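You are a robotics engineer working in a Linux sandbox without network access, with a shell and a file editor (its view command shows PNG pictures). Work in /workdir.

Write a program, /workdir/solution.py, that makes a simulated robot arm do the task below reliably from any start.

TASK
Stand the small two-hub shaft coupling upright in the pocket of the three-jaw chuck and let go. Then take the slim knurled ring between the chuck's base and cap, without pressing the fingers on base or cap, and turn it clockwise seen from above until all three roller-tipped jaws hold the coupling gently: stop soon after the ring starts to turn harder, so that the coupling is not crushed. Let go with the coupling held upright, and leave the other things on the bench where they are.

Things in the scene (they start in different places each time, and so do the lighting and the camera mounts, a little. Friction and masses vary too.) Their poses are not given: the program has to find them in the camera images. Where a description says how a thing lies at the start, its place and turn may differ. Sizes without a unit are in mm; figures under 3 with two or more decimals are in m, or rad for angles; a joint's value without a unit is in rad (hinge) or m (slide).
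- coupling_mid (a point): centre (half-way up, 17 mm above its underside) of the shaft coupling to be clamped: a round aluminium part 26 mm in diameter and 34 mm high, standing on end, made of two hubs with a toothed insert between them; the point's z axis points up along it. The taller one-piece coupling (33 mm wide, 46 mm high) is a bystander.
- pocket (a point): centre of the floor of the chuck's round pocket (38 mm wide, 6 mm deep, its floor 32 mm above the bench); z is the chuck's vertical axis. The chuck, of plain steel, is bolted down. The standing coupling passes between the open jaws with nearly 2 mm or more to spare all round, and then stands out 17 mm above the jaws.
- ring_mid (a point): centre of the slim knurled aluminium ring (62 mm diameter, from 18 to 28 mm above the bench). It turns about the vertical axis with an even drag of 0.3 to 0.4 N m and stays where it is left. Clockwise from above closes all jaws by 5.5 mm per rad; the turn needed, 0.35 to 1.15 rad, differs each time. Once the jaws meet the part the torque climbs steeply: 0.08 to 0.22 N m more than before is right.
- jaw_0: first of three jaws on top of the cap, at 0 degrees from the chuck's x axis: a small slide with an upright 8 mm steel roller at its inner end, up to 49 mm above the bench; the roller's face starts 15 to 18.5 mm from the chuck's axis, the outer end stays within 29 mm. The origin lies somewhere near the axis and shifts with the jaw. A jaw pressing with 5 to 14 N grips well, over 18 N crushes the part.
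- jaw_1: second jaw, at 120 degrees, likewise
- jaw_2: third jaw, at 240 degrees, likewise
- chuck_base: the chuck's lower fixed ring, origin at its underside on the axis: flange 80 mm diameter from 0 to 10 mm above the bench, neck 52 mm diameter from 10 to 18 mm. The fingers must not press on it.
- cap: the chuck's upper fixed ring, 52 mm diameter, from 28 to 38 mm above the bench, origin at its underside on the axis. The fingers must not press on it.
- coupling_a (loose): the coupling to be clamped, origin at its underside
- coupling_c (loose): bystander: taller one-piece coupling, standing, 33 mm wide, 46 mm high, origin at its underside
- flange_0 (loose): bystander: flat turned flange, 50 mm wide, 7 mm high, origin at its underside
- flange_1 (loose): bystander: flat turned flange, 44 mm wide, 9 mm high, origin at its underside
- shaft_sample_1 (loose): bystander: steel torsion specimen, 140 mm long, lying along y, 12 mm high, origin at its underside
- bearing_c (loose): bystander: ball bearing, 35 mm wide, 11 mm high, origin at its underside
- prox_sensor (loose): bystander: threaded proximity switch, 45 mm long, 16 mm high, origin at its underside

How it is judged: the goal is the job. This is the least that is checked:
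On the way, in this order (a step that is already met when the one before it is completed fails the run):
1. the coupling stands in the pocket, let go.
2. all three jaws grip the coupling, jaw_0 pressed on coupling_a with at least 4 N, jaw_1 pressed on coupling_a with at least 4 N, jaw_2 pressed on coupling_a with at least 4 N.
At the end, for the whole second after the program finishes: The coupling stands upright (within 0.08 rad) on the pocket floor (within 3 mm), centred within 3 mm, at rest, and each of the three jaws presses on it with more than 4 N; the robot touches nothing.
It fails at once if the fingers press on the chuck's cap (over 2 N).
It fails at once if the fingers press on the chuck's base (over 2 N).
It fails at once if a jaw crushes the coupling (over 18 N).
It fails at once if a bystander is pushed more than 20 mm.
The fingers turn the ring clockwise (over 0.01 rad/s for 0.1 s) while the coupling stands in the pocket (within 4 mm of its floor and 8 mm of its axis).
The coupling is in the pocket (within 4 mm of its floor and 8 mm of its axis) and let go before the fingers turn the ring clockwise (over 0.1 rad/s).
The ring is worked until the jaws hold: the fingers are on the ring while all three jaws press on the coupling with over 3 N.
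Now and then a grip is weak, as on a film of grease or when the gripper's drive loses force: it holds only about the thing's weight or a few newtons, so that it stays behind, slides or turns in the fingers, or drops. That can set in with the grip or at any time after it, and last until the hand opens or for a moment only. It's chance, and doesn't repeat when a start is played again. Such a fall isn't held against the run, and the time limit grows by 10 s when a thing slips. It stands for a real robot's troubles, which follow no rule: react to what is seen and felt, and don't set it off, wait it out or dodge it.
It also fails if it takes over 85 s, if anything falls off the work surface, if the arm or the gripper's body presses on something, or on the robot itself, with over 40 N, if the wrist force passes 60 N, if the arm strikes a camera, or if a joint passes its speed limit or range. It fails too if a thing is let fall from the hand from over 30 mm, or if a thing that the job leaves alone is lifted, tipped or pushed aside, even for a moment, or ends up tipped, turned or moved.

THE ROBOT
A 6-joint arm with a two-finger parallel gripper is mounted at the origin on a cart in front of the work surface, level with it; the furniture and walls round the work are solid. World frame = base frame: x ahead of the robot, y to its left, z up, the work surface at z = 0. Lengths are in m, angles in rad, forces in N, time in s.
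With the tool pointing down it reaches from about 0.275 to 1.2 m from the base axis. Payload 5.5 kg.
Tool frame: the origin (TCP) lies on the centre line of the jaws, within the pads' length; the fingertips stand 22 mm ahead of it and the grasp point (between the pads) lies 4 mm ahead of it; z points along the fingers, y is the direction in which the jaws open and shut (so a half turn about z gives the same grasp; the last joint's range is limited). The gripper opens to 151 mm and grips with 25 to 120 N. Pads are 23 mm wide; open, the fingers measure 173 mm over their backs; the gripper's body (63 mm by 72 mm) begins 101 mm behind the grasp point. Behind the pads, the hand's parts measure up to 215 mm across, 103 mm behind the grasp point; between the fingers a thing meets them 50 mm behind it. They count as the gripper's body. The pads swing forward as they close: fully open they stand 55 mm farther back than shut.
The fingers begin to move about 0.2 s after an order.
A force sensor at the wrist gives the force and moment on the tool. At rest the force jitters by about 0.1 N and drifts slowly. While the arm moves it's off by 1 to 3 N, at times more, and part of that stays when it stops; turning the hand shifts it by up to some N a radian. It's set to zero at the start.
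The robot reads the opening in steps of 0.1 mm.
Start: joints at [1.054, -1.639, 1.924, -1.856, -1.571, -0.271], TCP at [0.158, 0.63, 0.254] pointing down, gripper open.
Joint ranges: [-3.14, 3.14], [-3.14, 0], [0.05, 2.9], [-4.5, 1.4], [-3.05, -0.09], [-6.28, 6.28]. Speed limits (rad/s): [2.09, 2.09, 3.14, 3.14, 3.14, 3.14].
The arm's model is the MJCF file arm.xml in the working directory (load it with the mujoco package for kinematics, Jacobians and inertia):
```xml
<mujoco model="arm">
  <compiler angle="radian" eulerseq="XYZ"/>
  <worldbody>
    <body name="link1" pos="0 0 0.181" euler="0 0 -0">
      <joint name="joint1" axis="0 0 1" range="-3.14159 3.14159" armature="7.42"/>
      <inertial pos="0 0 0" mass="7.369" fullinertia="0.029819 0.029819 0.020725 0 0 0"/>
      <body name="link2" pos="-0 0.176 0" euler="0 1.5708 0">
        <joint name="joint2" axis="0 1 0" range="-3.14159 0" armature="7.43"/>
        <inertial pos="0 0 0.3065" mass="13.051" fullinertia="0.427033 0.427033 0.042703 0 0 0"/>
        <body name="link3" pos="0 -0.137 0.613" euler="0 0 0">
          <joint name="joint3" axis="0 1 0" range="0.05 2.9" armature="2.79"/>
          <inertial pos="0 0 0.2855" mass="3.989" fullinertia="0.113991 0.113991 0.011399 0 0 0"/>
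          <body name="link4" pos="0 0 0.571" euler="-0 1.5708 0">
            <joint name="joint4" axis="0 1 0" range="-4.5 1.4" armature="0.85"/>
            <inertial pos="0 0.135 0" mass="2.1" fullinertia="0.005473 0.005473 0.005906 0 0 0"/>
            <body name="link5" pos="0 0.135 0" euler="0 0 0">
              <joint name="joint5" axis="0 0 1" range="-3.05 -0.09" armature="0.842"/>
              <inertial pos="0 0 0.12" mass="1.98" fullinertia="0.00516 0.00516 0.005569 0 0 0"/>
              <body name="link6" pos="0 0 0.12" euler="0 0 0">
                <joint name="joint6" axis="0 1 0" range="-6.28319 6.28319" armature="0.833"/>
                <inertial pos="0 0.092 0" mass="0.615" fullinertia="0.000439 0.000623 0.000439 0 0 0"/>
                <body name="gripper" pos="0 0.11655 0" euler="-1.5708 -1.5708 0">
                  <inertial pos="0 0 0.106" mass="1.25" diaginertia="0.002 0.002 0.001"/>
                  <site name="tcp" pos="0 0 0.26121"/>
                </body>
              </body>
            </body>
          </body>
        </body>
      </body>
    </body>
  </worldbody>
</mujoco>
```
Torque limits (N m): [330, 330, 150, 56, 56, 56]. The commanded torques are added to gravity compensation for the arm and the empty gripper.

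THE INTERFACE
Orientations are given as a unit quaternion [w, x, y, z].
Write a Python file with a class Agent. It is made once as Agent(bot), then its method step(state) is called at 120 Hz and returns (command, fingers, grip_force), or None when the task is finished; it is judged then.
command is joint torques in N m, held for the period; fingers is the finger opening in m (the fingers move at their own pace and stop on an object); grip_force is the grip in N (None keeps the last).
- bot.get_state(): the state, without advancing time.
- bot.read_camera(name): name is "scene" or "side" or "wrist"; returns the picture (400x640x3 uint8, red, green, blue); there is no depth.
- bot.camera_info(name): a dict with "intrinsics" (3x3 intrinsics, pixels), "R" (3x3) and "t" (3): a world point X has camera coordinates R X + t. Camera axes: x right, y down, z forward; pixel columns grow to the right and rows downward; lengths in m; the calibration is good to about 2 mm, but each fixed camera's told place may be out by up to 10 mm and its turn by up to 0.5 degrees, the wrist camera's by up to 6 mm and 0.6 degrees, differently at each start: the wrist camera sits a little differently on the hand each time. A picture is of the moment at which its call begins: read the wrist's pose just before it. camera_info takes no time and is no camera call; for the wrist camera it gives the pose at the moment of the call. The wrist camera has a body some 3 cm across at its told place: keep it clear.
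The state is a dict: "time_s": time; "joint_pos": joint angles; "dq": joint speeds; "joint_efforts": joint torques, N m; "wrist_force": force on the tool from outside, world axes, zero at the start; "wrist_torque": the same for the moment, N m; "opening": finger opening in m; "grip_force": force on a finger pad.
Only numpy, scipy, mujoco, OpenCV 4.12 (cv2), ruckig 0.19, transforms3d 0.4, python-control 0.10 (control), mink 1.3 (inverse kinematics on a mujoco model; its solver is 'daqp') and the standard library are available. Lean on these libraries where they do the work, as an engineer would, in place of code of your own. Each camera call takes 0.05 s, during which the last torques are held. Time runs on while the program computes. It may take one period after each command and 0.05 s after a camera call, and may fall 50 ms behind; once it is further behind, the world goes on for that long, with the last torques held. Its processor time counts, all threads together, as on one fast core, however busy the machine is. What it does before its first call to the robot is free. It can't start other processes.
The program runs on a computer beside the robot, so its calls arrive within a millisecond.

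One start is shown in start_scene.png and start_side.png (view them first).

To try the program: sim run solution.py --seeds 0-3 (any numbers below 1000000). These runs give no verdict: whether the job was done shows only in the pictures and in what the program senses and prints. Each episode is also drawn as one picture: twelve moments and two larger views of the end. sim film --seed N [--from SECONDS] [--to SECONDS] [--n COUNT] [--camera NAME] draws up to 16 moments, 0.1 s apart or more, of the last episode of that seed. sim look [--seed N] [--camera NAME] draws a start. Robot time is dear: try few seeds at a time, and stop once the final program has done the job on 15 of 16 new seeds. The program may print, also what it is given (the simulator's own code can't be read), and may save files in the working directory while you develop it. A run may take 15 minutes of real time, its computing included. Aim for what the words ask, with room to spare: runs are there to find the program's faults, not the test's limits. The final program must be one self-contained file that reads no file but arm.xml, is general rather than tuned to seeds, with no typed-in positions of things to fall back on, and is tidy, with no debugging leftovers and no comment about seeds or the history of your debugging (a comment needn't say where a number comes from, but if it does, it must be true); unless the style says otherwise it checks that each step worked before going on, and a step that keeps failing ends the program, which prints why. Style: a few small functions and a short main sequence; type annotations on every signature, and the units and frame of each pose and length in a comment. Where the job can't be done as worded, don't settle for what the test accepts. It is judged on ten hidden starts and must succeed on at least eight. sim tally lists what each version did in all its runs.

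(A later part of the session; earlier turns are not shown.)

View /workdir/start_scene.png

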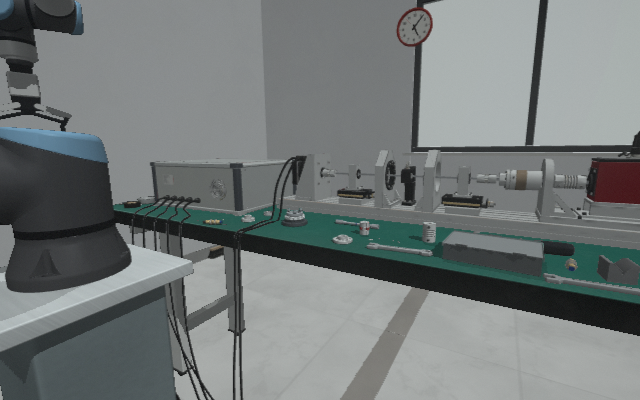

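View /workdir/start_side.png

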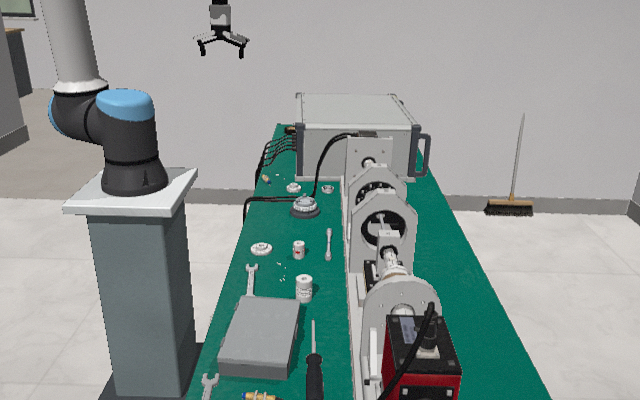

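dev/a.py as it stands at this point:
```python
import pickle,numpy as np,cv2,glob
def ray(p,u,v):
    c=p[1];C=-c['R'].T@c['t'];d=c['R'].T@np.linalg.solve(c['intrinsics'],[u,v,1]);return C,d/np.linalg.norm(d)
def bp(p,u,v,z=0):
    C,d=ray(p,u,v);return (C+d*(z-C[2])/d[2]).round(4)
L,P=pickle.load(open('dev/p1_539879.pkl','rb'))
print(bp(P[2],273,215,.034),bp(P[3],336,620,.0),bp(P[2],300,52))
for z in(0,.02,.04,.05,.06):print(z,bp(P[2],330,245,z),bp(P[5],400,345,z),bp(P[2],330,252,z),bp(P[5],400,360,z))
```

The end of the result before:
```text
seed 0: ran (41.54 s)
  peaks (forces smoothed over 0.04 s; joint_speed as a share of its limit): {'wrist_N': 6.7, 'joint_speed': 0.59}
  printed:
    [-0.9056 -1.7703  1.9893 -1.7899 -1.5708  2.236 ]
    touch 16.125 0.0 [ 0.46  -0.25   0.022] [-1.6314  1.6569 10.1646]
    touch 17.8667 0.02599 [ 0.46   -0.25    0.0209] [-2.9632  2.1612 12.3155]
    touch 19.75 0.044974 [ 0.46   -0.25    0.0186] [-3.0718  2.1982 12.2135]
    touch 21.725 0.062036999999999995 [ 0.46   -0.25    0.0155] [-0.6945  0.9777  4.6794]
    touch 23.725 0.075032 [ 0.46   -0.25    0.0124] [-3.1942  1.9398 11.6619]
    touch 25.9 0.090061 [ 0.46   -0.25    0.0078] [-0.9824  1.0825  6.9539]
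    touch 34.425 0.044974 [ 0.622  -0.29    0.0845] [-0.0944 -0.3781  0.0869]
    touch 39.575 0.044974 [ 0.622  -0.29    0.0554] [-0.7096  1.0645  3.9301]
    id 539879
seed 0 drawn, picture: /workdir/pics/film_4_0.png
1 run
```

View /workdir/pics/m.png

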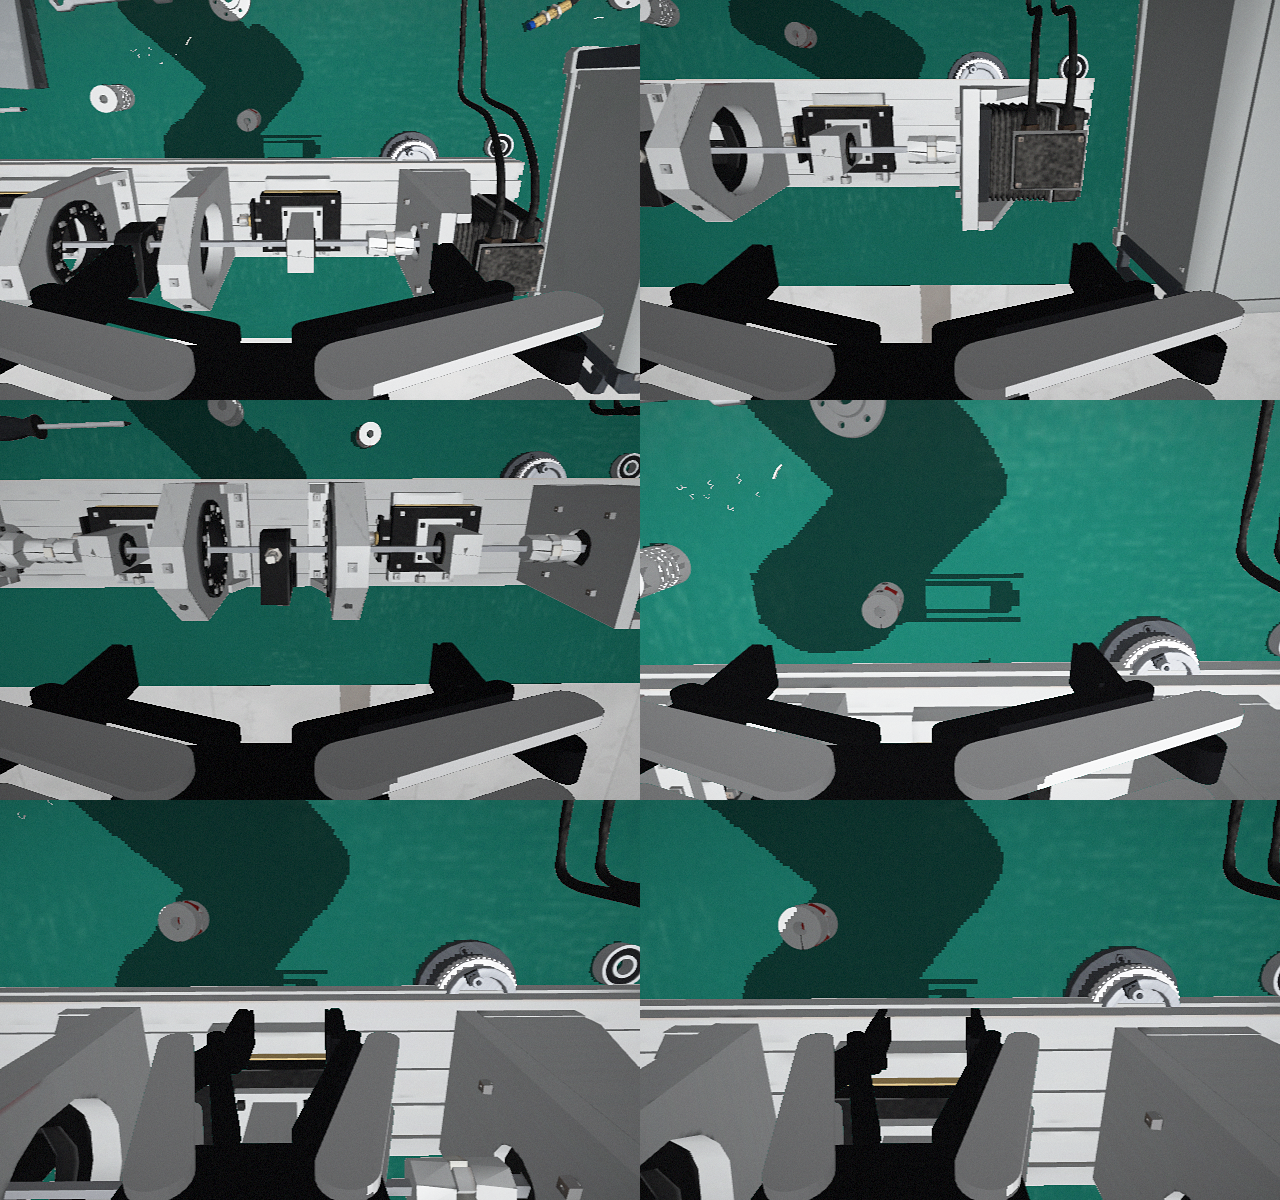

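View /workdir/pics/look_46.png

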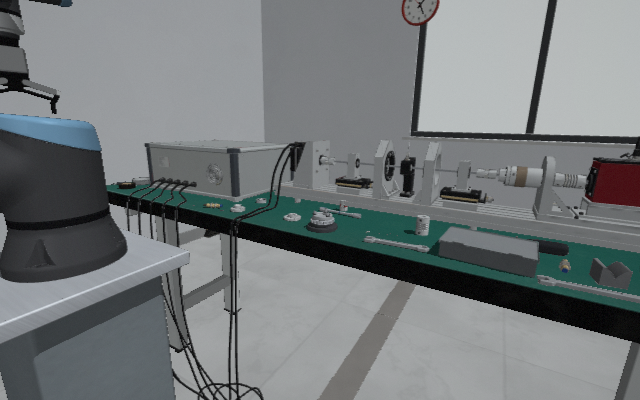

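```bash
cd /workdir; cat > dev/a.py <<'E'
import pickle,numpy as np,cv2,glob
np.set_printoptions(precision=3,suppress=True,linewidth=200)
L,P=pickle.load(open('dev/p2_539879.pkl','rb'))
for T in(19.75,39.575):
  i=np.searchsorted(L[:,0],T);b=L[i-60:i-20,25:31].mean(0);print(L[i-60:i-20,25:31].std(0))
  for r in L[i-6:i+12]:print(r[0].round(3),r[33:36]*1e3,r[25:31]-b)
def ray(p,u,v):
    c=p[1];C=-c['R'].T@c['t'];d=c['R'].T@np.linalg.solve(c['intrinsics'],[u,v,1]);return C,d/np.linalg.norm(d)
def bp(p,u,v,z=0):
    C,d=ray(p,u,v);return (C+d*(z-C[2])/d[2]).round(4)
for z in(0,.04,.045,.05):print(z,bp(P[1],250,79,z),bp(P[5],200,198,z),bp(P[5],200,208,z),bp(P[3],100,264,z),bp(P[3],400,285,z))
cv2.imwrite('pics/m.png',np.vstack([cv2.resize(P[k][2][90:260,130:560,::-1],None,fx=3,fy=3,interpolation=cv2.INTER_CUBIC) for k in(4,5)]))
E
python dev/a.py
```

View /workdir/pics/m.png

View /workdir/pics/film_4_0.png

```text
[0.169 0.14  0.213 0.012 0.008 0.006]
19.7 [ 459.998 -249.995   18.971] [ 0.241  0.062 -0.167  0.004  0.013  0.004]
19.708 [ 459.99  -249.99    18.892] [ 0.007  0.165  0.486  0.01   0.002 -0.001]
19.717 [ 460.001 -249.999   18.834] [-0.057  0.069  0.456 -0.004 -0.004  0.003]
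19.725 [ 459.999 -250.01    18.769] [-0.003  0.058  0.233 -0.011  0.009 -0.002]
19.733 [ 459.999 -250.013   18.705] [ 0.081  0.039  0.512 -0.005  0.018 -0.015]
19.742 [ 460.006 -250.015   18.647] [-0.421  0.233  2.284  0.076  0.087  0.013]
19.75 [ 460.026 -250.049   18.621] [-3.114  2.012 12.316  0.829  1.184  0.008]
19.758 [ 460.04  -250.079   18.623] [-4.791  3.648 13.277  1.599  2.047  0.006]
19.767 [ 460.026 -250.077   18.621] [-4.081  4.034 11.274  1.742  1.747  0.003]
19.775 [ 460.018 -250.062   18.65 ] [-2.059  2.79   4.995  1.165  0.812  0.026]
19.783 [ 460.007 -250.051   18.686] [ 0.757  0.18   0.263 -0.024 -0.044  0.012]
19.792 [ 459.991 -250.019   18.71 ] [-0.277  0.399 -0.031  0.038  0.052 -0.005]
19.8 [ 459.983 -250.      18.748] [ 0.119  0.294 -0.048 -0.02  -0.006 -0.002]
19.808 [ 459.977 -249.988   18.798] [ 0.402  0.294 -0.255  0.035  0.011 -0.003]
19.817 [ 459.973 -249.98    18.862] [-0.085 -0.034  0.089  0.021  0.016 -0.007]
19.825 [ 459.973 -249.964   18.939] [-0.094 -0.09  -0.243 -0.021  0.01  -0.009]
19.833 [ 459.979 -249.969   19.034] [-0.09   0.167 -0.425  0.02   0.022 -0.009]
19.842 [ 459.978 -249.965   19.143] [ 0.103  0.233 -0.432  0.03  -0.007 -0.002]
[0.147 0.155 0.167 0.012 0.013 0.006]
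39.525 [ 622.003 -290.009   55.738] [ 0.09  -0.169  0.181  0.004 -0.027 -0.006]
39.533 [ 622.014 -290.005   55.676] [ 0.119 -0.239 -0.03  -0.    -0.009 -0.005]
39.542 [ 622.013 -290.003   55.608] [ 0.033 -0.452  0.031  0.001 -0.003 -0.004]
39.55 [ 622.004 -290.007   55.532] [ 0.182 -0.192 -0.188 -0.006 -0.015  0.005]
39.558 [ 622.009 -290.007   55.471] [-0.098  0.075  1.552 -0.028  0.036  0.005]
39.567 [ 622.02  -290.021   55.426] [-0.938  0.863  3.649  0.086  0.219 -0.017]
39.575 [ 622.047 -290.042   55.386] [-0.579  0.797  3.932  0.016  0.206 -0.027]
39.583 [ 622.081 -290.074   55.376] [-0.466  0.408  4.037 -0.031  0.091 -0.024]
39.592 [ 622.1   -290.096   55.387] [ 0.126  0.352  1.808  0.049  0.02  -0.003]
39.6 [ 622.118 -290.108   55.407] [ 0.421 -0.194  0.509 -0.105 -0.095 -0.002]
39.608 [ 622.123 -290.119   55.449] [ 0.456 -0.225  0.316 -0.089 -0.025 -0.008]
39.617 [ 622.126 -290.11    55.493] [ 0.854 -0.274  0.441 -0.021 -0.055  0.   ]
39.625 [ 622.104 -290.1     55.529] [ 0.57   0.087 -0.161  0.014 -0.009 -0.008]
39.633 [ 622.085 -290.081   55.579] [ 0.36  -0.061 -0.108 -0.017 -0.007 -0.   ]
39.642 [ 622.066 -290.077   55.647] [ 0.462  0.186 -0.464 -0.008  0.004  0.001]
39.65 [ 622.041 -290.049   55.722] [ 0.044 -0.064 -0.393 -0.024  0.003 -0.017]
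39.658 [ 622.02  -290.04    55.813] [ 0.171  0.    -0.214  0.     0.011  0.007]
39.667 [ 622.007 -290.022   55.924] [-0.014 -0.206 -0.191  0.005  0.014  0.001]
0 [ 0.613 -0.267  0.   ] [ 0.619 -0.358  0.   ] [ 0.627 -0.359  0.   ] [ 0.624 -0.498  0.   ] [ 0.645 -0.236  0.   ]
0.04 [ 0.613 -0.26   0.04 ] [ 0.606 -0.344  0.04 ] [ 0.612 -0.345  0.04 ] [ 0.602 -0.471  0.04 ] [ 0.62  -0.247  0.04 ]
0.045 [ 0.613 -0.259  0.045] [ 0.604 -0.343  0.045] [ 0.611 -0.343  0.045] [ 0.6   -0.468  0.045] [ 0.617 -0.248  0.045]
0.05 [ 0.613 -0.258  0.05 ] [ 0.602 -0.341  0.05 ] [ 0.609 -0.342  0.05 ] [ 0.597 -0.464  0.05 ] [ 0.614 -0.25   0.05 ]
```

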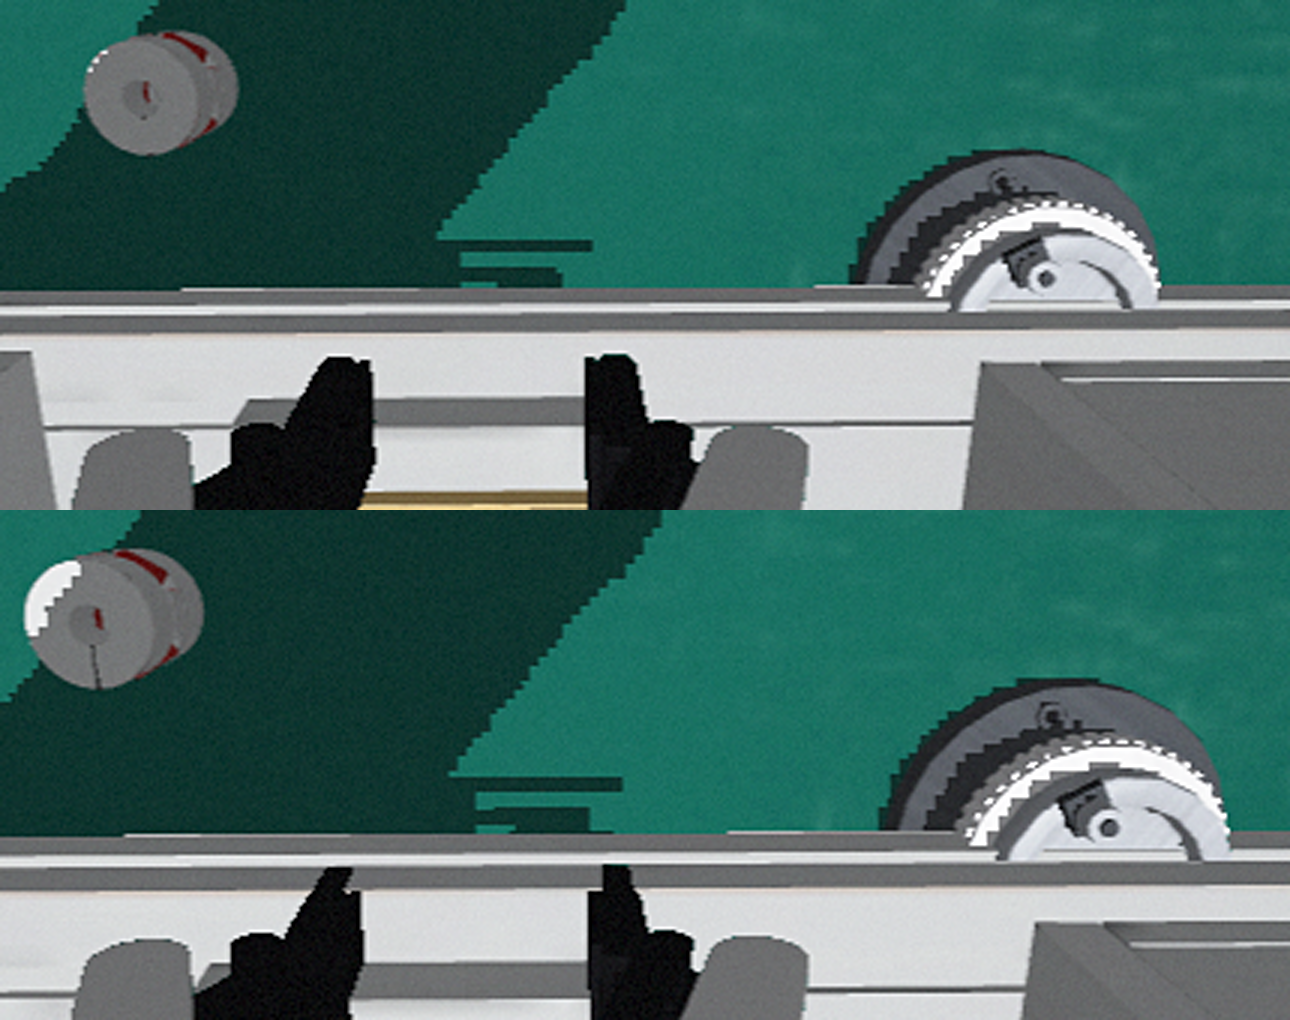

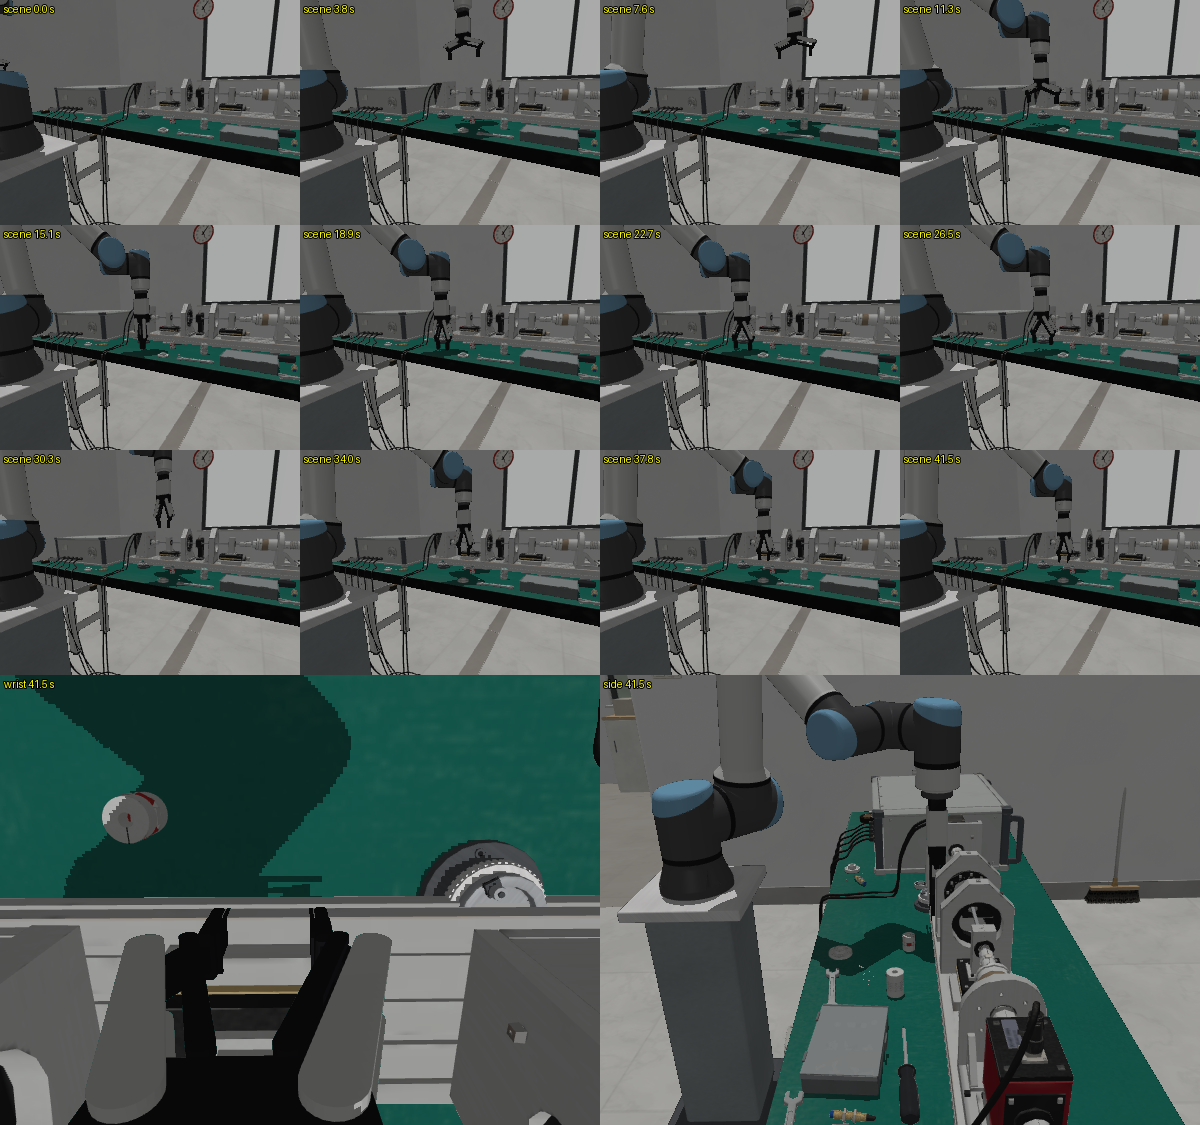

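```bash
cd /workdir; cat dev/base.py - > dev/p3.py <<'E'
TAG='p3'
def touch(a,ax,end,v=.015,lim=3):
    yield from a.wait(.3)
    w=lambda:np.r_[a.st['wrist_force'],a.st['wrist_torque']]
    f0=w();n=0;sg=np.sign(end-a.pose[ax])
    while (end-a.pose[ax])*sg>0:
        n+=1;vv=v*min(1,n/40)
        a.pose[ax]+=sg*vv*DT;q=a.ik(a.pose[:3],down(a.pose[3]),a.q);a.dq=(q-a.q)/DT;a.q=q
        yield
        if np.linalg.norm((w()-f0)[:3])>lim:break
    a.dq=np.zeros(6);f1=w()-f0
    yield from a.wait(.15)
    print('touch',a.st['time_s'],a.st['opening'],a.fk(a.st['joint_pos'])[0],f1,w()-f0)
    yield from a.move(a.pose-sg*.003*np.eye(4)[ax],.3)
    yield from a.snap()
def main(a):
    a.open=.075
    yield from a.jmove([.55,-.135,.28],0,3.)
    yield from touch(a,2,.07,.06,6)
    yield from touch(a,0,.635)
    yield from a.move([.55,-.135,a.pose[2],0],.8)
    yield from a.move([.56,-.26,.09,0],1)
    yield from a.move([.56,-.26,.03,0],.8)
    yield from touch(a,0,.635)
    yield from a.move([.56,-.26,.03,0],.8)
    yield from a.move([.56,-.26,.09,0],.8)
    a.open=.045
    yield from a.move([.56,-.39,.09,0],1)
    yield from a.move([.56,-.39,.062,0],.6)
    yield from touch(a,0,.635)
    yield from a.move([.56,-.39,.062,0],.8)
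    yield from a.move([.56,-.29,.062,0],.8)
    yield from a.move([.56,-.29,.04,0],.5)
    yield from touch(a,0,.635)
    yield from a.snap('side')
E
sim run dev/p3.py --seeds 0; python -c "
import pickle,numpy as np,cv2
L,P=pickle.load(open('dev/p3_539879.pkl','rb'));I=[p[2][...,::-1] for p in P]
cv2.imwrite('pics/m.png',np.vstack([np.hstack(I[2*k:2*k+2]) for k in range(3)]))"
```

View /workdir/pics/m.png

```text
seed 0: stopped at 9.22 s: the force at the wrist passed 60 N (9.22 s)
  peaks (forces smoothed over 0.04 s; joint_speed as a share of its limit): {'wrist_N': 65.33, 'joint_speed': 0.57}
  printed:
    [-0.553  -1.8     2.0121 -1.7829 -1.5708  2.5886]
    touch 6.1083 0.075032 [ 0.5501 -0.135   0.1316] [-5.0826 -1.4989  5.5223 -0.2508  1.966   0.2991] [-0.6646 -0.2145  0.8982 -0.0204  0.1707  0.0224]
    touch 7.5 0.075032 [ 0.5515 -0.135   0.1342] [-2.8836 -0.2222  1.1452  0.0462  1.0002  0.1519] [-1.1206 -0.1888  0.4772  0.0518  0.3425  0.0618]
seed 0 drawn, picture: /workdir/pics/film_5_0.png
1 run
Traceback (most recent call last):
  File "<string>", line 3, in <module>
    L,P=pickle.load(open('dev/p3_539879.pkl','rb'));I=[p[2][...,::-1] for p in P]
                    ~~~~^^^^^^^^^^^^^^^^^^^^^^^^^^
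FileNotFoundError: [Errno 2] No such file or directory: 'dev/p3_539879.pkl'
```

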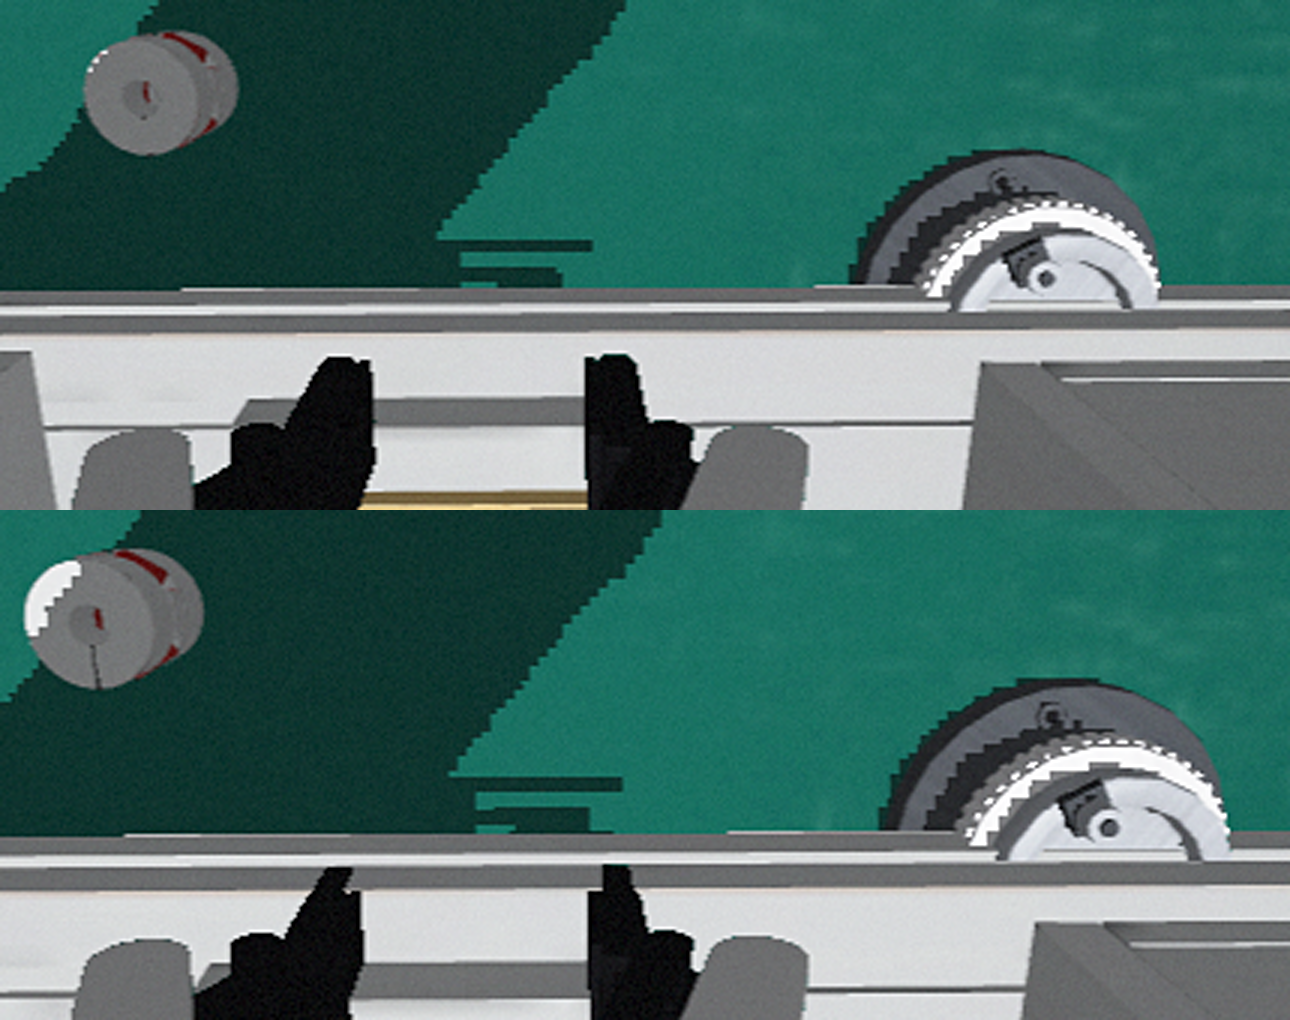

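```bash
cd /workdir; cat > dev/vis.py <<'E'
BED_X=.606
def project(c,X):
    x=(X@c['R'].T+c['t'])@c['intrinsics'].T; return (x[...,:2]/x[...,2:]).astype(np.float32)
def notgreen(im):
    f=im.astype(np.float32); return np.clip((.40-(f[...,1]-f[...,0])/(f[...,1]+8))/.2,0,1)
GX,GY=np.meshgrid(np.arange(.365,.68,.001),np.arange(-.68,-.05,.001),indexing='ij')
def coarse(pics,r,h):
    X=np.dstack([GX,GY,np.full_like(GX,h)])
    m=np.min([cv2.remap(notgreen(p[2]),project(p[1],X),None,cv2.INTER_LINEAR,borderValue=1) for p in pics],0)
    known=(GX<BED_X).astype(np.float32)
    n=int(r*1e3)+8;d=np.hypot(*np.mgrid[-n:n+1,-n:n+1])*1e-3
    sc=0
    for k,sg in(((d<r-.001)&(d>r*.5),1),((d>r+.001)&(d<r+.005),-1)):
        k=k.astype(np.float32);w=cv2.filter2D(known,-1,k,borderType=0)
        sc=sc+sg*cv2.filter2D((m-.5)*known,-1,k,borderType=0)/(w+.03*k.sum())
    i=np.unravel_index(sc.argmax(),sc.shape);s2=np.where(np.hypot(GX-GX[i],GY-GY[i])>.02,sc,-1).max()
    return np.array([GX[i],GY[i]]),sc[i],s2,m
E
cat dev/base.py dev/vis.py - > dev/p4.py <<'E'
TAG='p4'
def main(a):
    yield from a.jmove([.55,-.22,.28],0,2.6); yield from a.snap()
    yield from a.move([.55,-.50,.28,0],1); yield from a.snap()
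    ch=coarse(a.pics,.04,.008);yield
    co=coarse(a.pics,.013,.03);yield
    print(ch[:3],co[:3])
    for yaw,p,T in((1,co,1.3),(1,ch,.9),(-1,ch,2.3),(-1,co,.9)):
        yaw*=np.pi/2;o=down(yaw)@[.0887,.019,0]
        yield from a.move([*(p[0]-o[:2]),.25,yaw],T); yield from a.snap()
    yield from a.snap('side');yield from a.snap('scene')
E
for s in 0 30 37 38 25 6; do sim run dev/p4.py --seeds $s | grep -v -e drawn -e '1 run'; done;  python -c "
import pickle,numpy as np,cv2
L,P=pickle.load(open('dev/p4_539879.pkl','rb'));I=[p[2][...,::-1] for p in P]
cv2.imwrite('pics/m.png',np.vstack([np.hstack(I[2*k:2*k+2]) for k in range(4)]))"
```

View /workdir/pics/m.png

```text
seed 0: ran (13.32 s, 0.07 s of it while the program computed)
  peaks (forces smoothed over 0.04 s; joint_speed as a share of its limit): {'wrist_N': 2.96, 'joint_speed': 0.74}
  printed:
    [-0.6786 -1.7523  1.9751 -1.7936 -1.5708  2.463 ]
    (array([ 0.618, -0.153]), np.float32(0.92020774), np.float32(0.51999295)) (array([ 0.562, -0.367]), np.float32(0.8694644), np.float32(0.7960148))
    id 539879
seed 30: ran (13.37 s, 0.15 s of it while the program computed)
  peaks (forces smoothed over 0.04 s; joint_speed as a share of its limit): {'wrist_N': 3.31, 'joint_speed': 0.78}
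  printed:
    [-0.6786 -1.7523  1.9751 -1.7936 -1.5708  2.463 ]
    (array([ 0.43 , -0.326]), np.float32(0.9660797), np.float32(0.5187623)) (array([ 0.422, -0.581]), np.float32(0.7876466), np.float32(0.70170105))
    id 558832
seed 37: ran (13.32 s, 0.07 s of it while the program computed)
  peaks (forces smoothed over 0.04 s; joint_speed as a share of its limit): {'wrist_N': 2.97, 'joint_speed': 0.75}
  printed:
    [-0.6786 -1.7523  1.9751 -1.7936 -1.5708  2.463 ]
    (array([ 0.459, -0.334]), np.float32(0.94949114), np.float32(0.51710904)) (array([ 0.6  , -0.358]), np.float32(0.8130829), np.float32(0.79236716))
    id 567975
seed 38: ran (13.28 s, 0.05 s of it while the program computed)
  peaks (forces smoothed over 0.04 s; joint_speed as a share of its limit): {'wrist_N': 2.94, 'joint_speed': 0.72}
  printed:
    [-0.6786 -1.7523  1.9751 -1.7936 -1.5708  2.463 ]
    (array([ 0.439, -0.201]), np.float32(0.961838), np.float32(0.6216218)) (array([ 0.545, -0.4  ]), np.float32(0.87045884), np.float32(0.7928455))
    id 539714
seed 25: ran (13.32 s, 0.07 s of it while the program computed)
  peaks (forces smoothed over 0.04 s; joint_speed as a share of its limit): {'wrist_N': 2.96, 'joint_speed': 0.76}
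  printed:
    [-0.6786 -1.7523  1.9751 -1.7936 -1.5708  2.463 ]
    (array([ 0.571, -0.418]), np.float32(0.96192706), np.float32(0.5326571)) (array([ 0.461, -0.414]), np.float32(0.86066806), np.float32(0.7933069))
    id 542525
seed 6: ran (13.28 s, 0.05 s of it while the program computed)
  peaks (forces smoothed over 0.04 s; joint_speed as a share of its limit): {'wrist_N': 2.94, 'joint_speed': 0.74}
  printed:
    [-0.6786 -1.7523  1.9751 -1.7936 -1.5708  2.463 ]
    (array([ 0.448, -0.277]), np.float32(0.96715224), np.float32(0.5161725)) (array([ 0.452, -0.425]), np.float32(0.87973595), np.float32(0.7910087))
    id 552825
```

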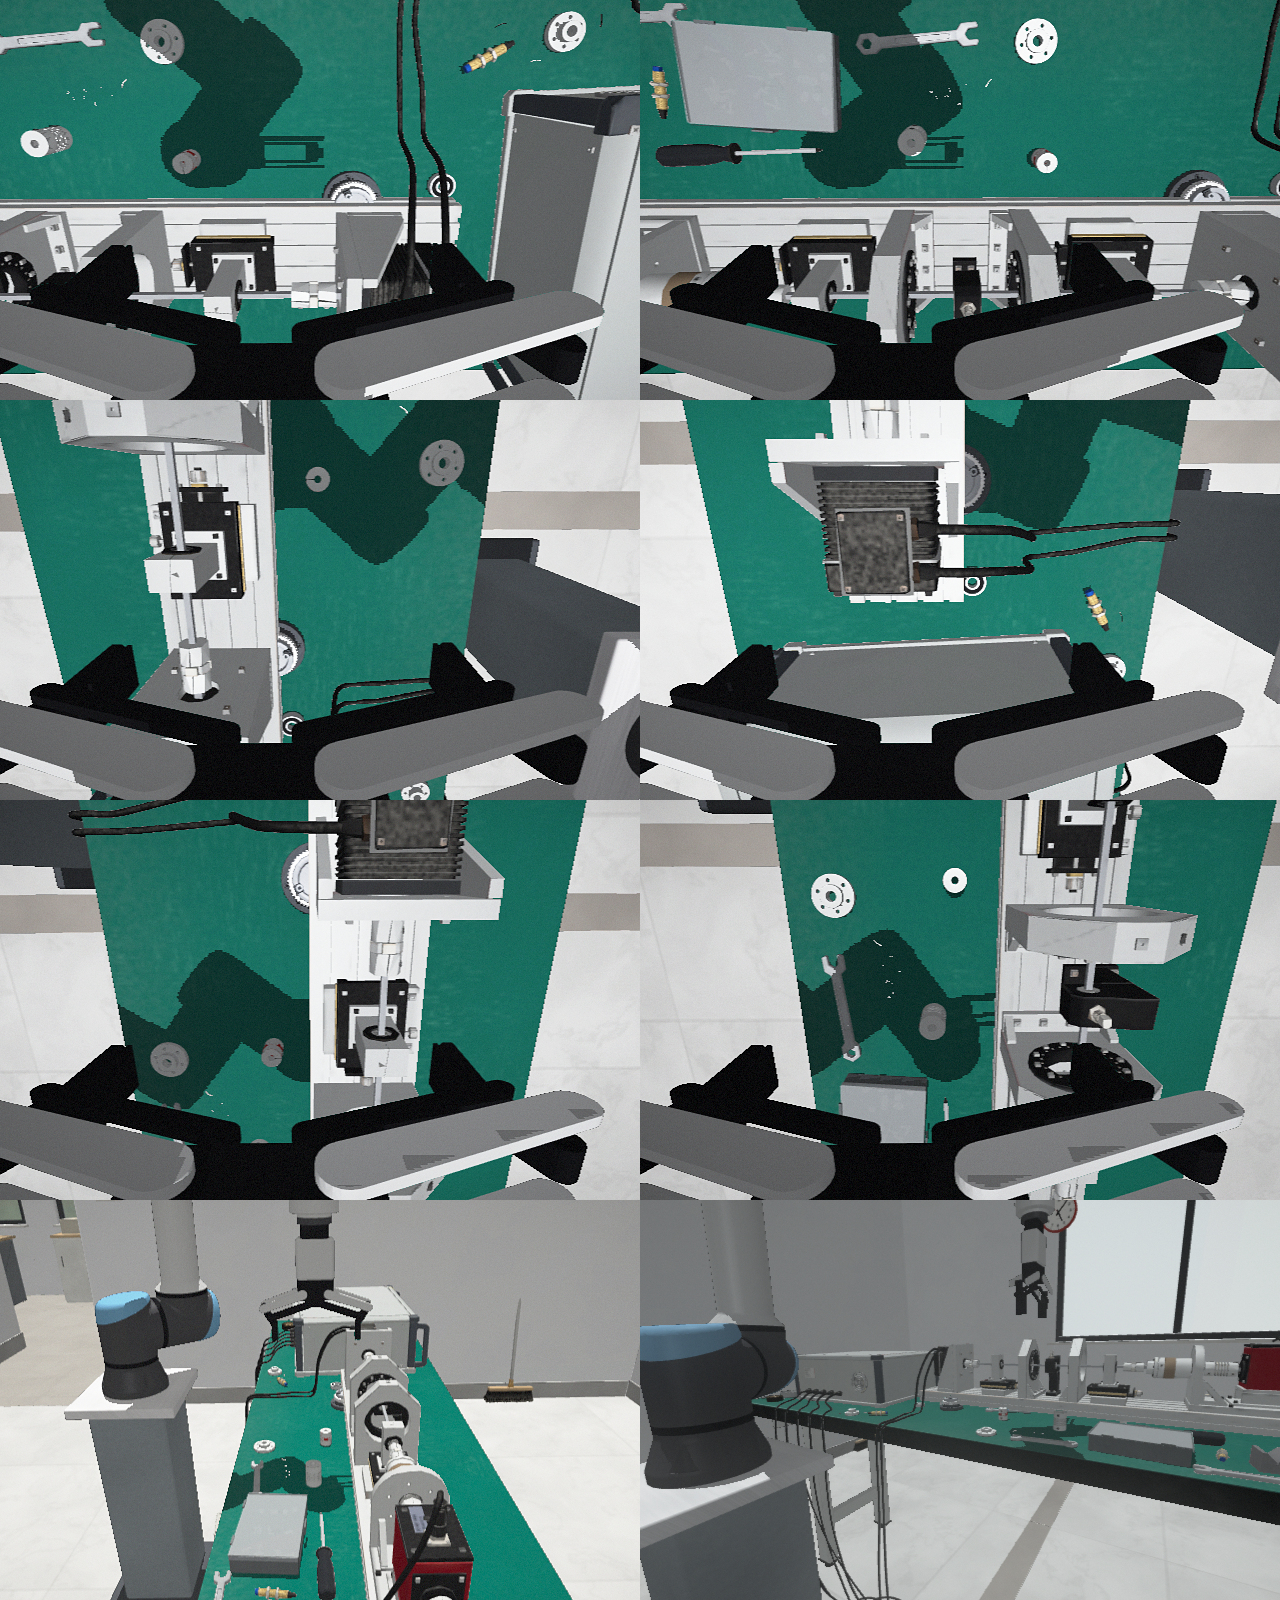

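```bash
cd /workdir; cat > dev/geo.py <<'E'
import pickle,numpy as np,cv2,glob
from scipy.optimize import least_squares
np.set_printoptions(precision=4,suppress=True,linewidth=200)
exec(open('dev/vis.py').read())
def ray(c,u,v):
    C=-c['R'].T@c['t'];d=c['R'].T@np.linalg.solve(c['intrinsics'],[u,v,1]);return C,d/np.linalg.norm(d)
def bp(c,u,v,z=0,ax=2):
    C,d=ray(c,u,v);return (C+d*(z-C[ax])/d[ax])
def tri(obs):
    A=0;B=0
    for c,u,v in obs:
        C,d=ray(c,u,v);Q=np.eye(3)-np.outer(d,d);A=A+Q;B=B+Q@C
    return np.linalg.solve(A,B)
def fit(p,c0,r,h):
    c=np.array(c0,float)
    for span in(.012,.005,.003):
        a=np.linspace(0,2*np.pi,120,endpoint=False);u=np.c_[np.cos(a),np.sin(a)];s=np.arange(r-span,r+span,.0002)
        X=c+u[:,None]*s[None,:,None];X=np.dstack([X,np.full(X.shape[:2],h)])
        m=cv2.remap(notgreen(p[2]),project(p[1],X),None,cv2.INTER_LINEAR)
        ok=(m[:,0]>.8)&(m[:,-1]<.2);E=(c+u*(s[0]+m.sum(1)*.0002)[:,None])[ok];E=E[E[:,0]<.606]
        o=least_squares(lambda x:np.hypot(*(E-x[:2]).T)-x[2],[*c,r],loss='cauchy',f_scale=.0005);c=o.x[:2]
    return o.x,len(E),np.median(abs(o.fun))*1e3
if __name__=='__main__':
  rows=[]
  for f in sorted(glob.glob('dev/p4_*')):
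    L,P=pickle.load(open(f,'rb'));ch=coarse(P[:2],.04,.008);co=coarse(P[:2],.013,.03);print(f)
    A=[fit(P[k],co[0],.013,.034) for k in(2,5)];B=[fit(P[k],ch[0],.04,.009) for k in(3,4)]
    for x in(A,B):print(x,(x[0][0]-x[1][0])*500)
    rows.append(np.hstack([cv2.resize(P[k][2][28:128,266:366,::-1],None,fx=3,fy=3,interpolation=cv2.INTER_NEAREST) for k in(2,5,3,4)]+[cv2.cvtColor((cv2.resize(co[3],(600,300))*255).astype('u1'),8)]))
  cv2.imwrite('pics/m.png',np.vstack(rows))
E
python dev/geo.py
```

View /workdir/pics/m.png

```text
dev/p4_539714.pkl
[(array([ 0.5417, -0.4005,  0.0133]), 120, np.float64(0.1736356073275243)), (array([ 0.5465, -0.4034,  0.0133]), 120, np.float64(0.1916198866724504))] [-2.4104  1.4491 -0.0124]
[(array([ 0.4342, -0.2018,  0.0398]), 120, np.float64(0.1335353442230118)), (array([ 0.4395, -0.2047,  0.0399]), 120, np.float64(0.16655467495878262))] [-2.658   1.4417 -0.0452]
dev/p4_539879.pkl
[(array([ 0.5602, -0.3657,  0.0133]), 120, np.float64(0.170036502468527)), (array([ 0.5605, -0.3695,  0.0134]), 120, np.float64(0.18165866228734856))] [-0.1179  1.9068 -0.0083]
[(array([ 0.6174, -0.1504,  0.0398]), 49, np.float64(0.18336637214159957)), (array([ 0.6176, -0.1542,  0.0399]), 49, np.float64(0.15890561931283798))] [-0.0821  1.8912 -0.0274]
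dev/p4_542525.pkl
[(array([ 0.4666, -0.4086,  0.0133]), 120, np.float64(0.1522097862302254)), (array([ 0.4567, -0.4077,  0.0133]), 120, np.float64(0.15225063326348814))] [ 4.9323 -0.4652 -0.0162]
[(array([ 0.5772, -0.4135,  0.0398]), 91, np.float64(0.14621528367889797)), (array([ 0.5672, -0.4122,  0.0398]), 101, np.float64(0.18462210639529075))] [ 4.9987 -0.6293 -0.0279]
dev/p4_552825.pkl
[(array([ 0.4509, -0.4275,  0.0134]), 118, np.float64(0.19472488217409187)), (array([ 0.454 , -0.4255,  0.0134]), 117, np.float64(0.22026606961843798))] [-1.5252 -0.9747  0.005 ]
[(array([ 0.4473, -0.2793,  0.0401]), 120, np.float64(0.16081150282811277)), (array([ 0.4505, -0.2776,  0.0401]), 120, np.float64(0.14309297928203138))] [-1.6038 -0.8807  0.0215]
dev/p4_558832.pkl
[(array([ 0.4214, -0.585 ,  0.0127]), 86, np.float64(0.6511720381034034)), (array([ 0.4191, -0.5842,  0.0127]), 100, np.float64(0.5848142737356014))] [ 1.1205 -0.4256 -0.0085]
[(array([ 0.4318, -0.3252,  0.0395]), 120, np.float64(0.1652254894483271)), (array([ 0.4298, -0.3238,  0.0395]), 120, np.float64(0.15709381541901754))] [ 0.9686 -0.6785  0.0135]
dev/p4_567975.pkl
[(array([ 0.603 , -0.3606,  0.013 ]), 69, np.float64(0.12727612101783198)), (array([ 0.6037, -0.3567,  0.0128]), 67, np.float64(0.1750713757280413))] [-0.3571 -1.9471  0.0924]
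[(array([ 0.4607, -0.3379,  0.0394]), 120, np.float64(0.18378661015321443)), (array([ 0.4622, -0.3337,  0.0394]), 120, np.float64(0.14235764748919688))] [-0.7882 -2.1117  0.0025]
```

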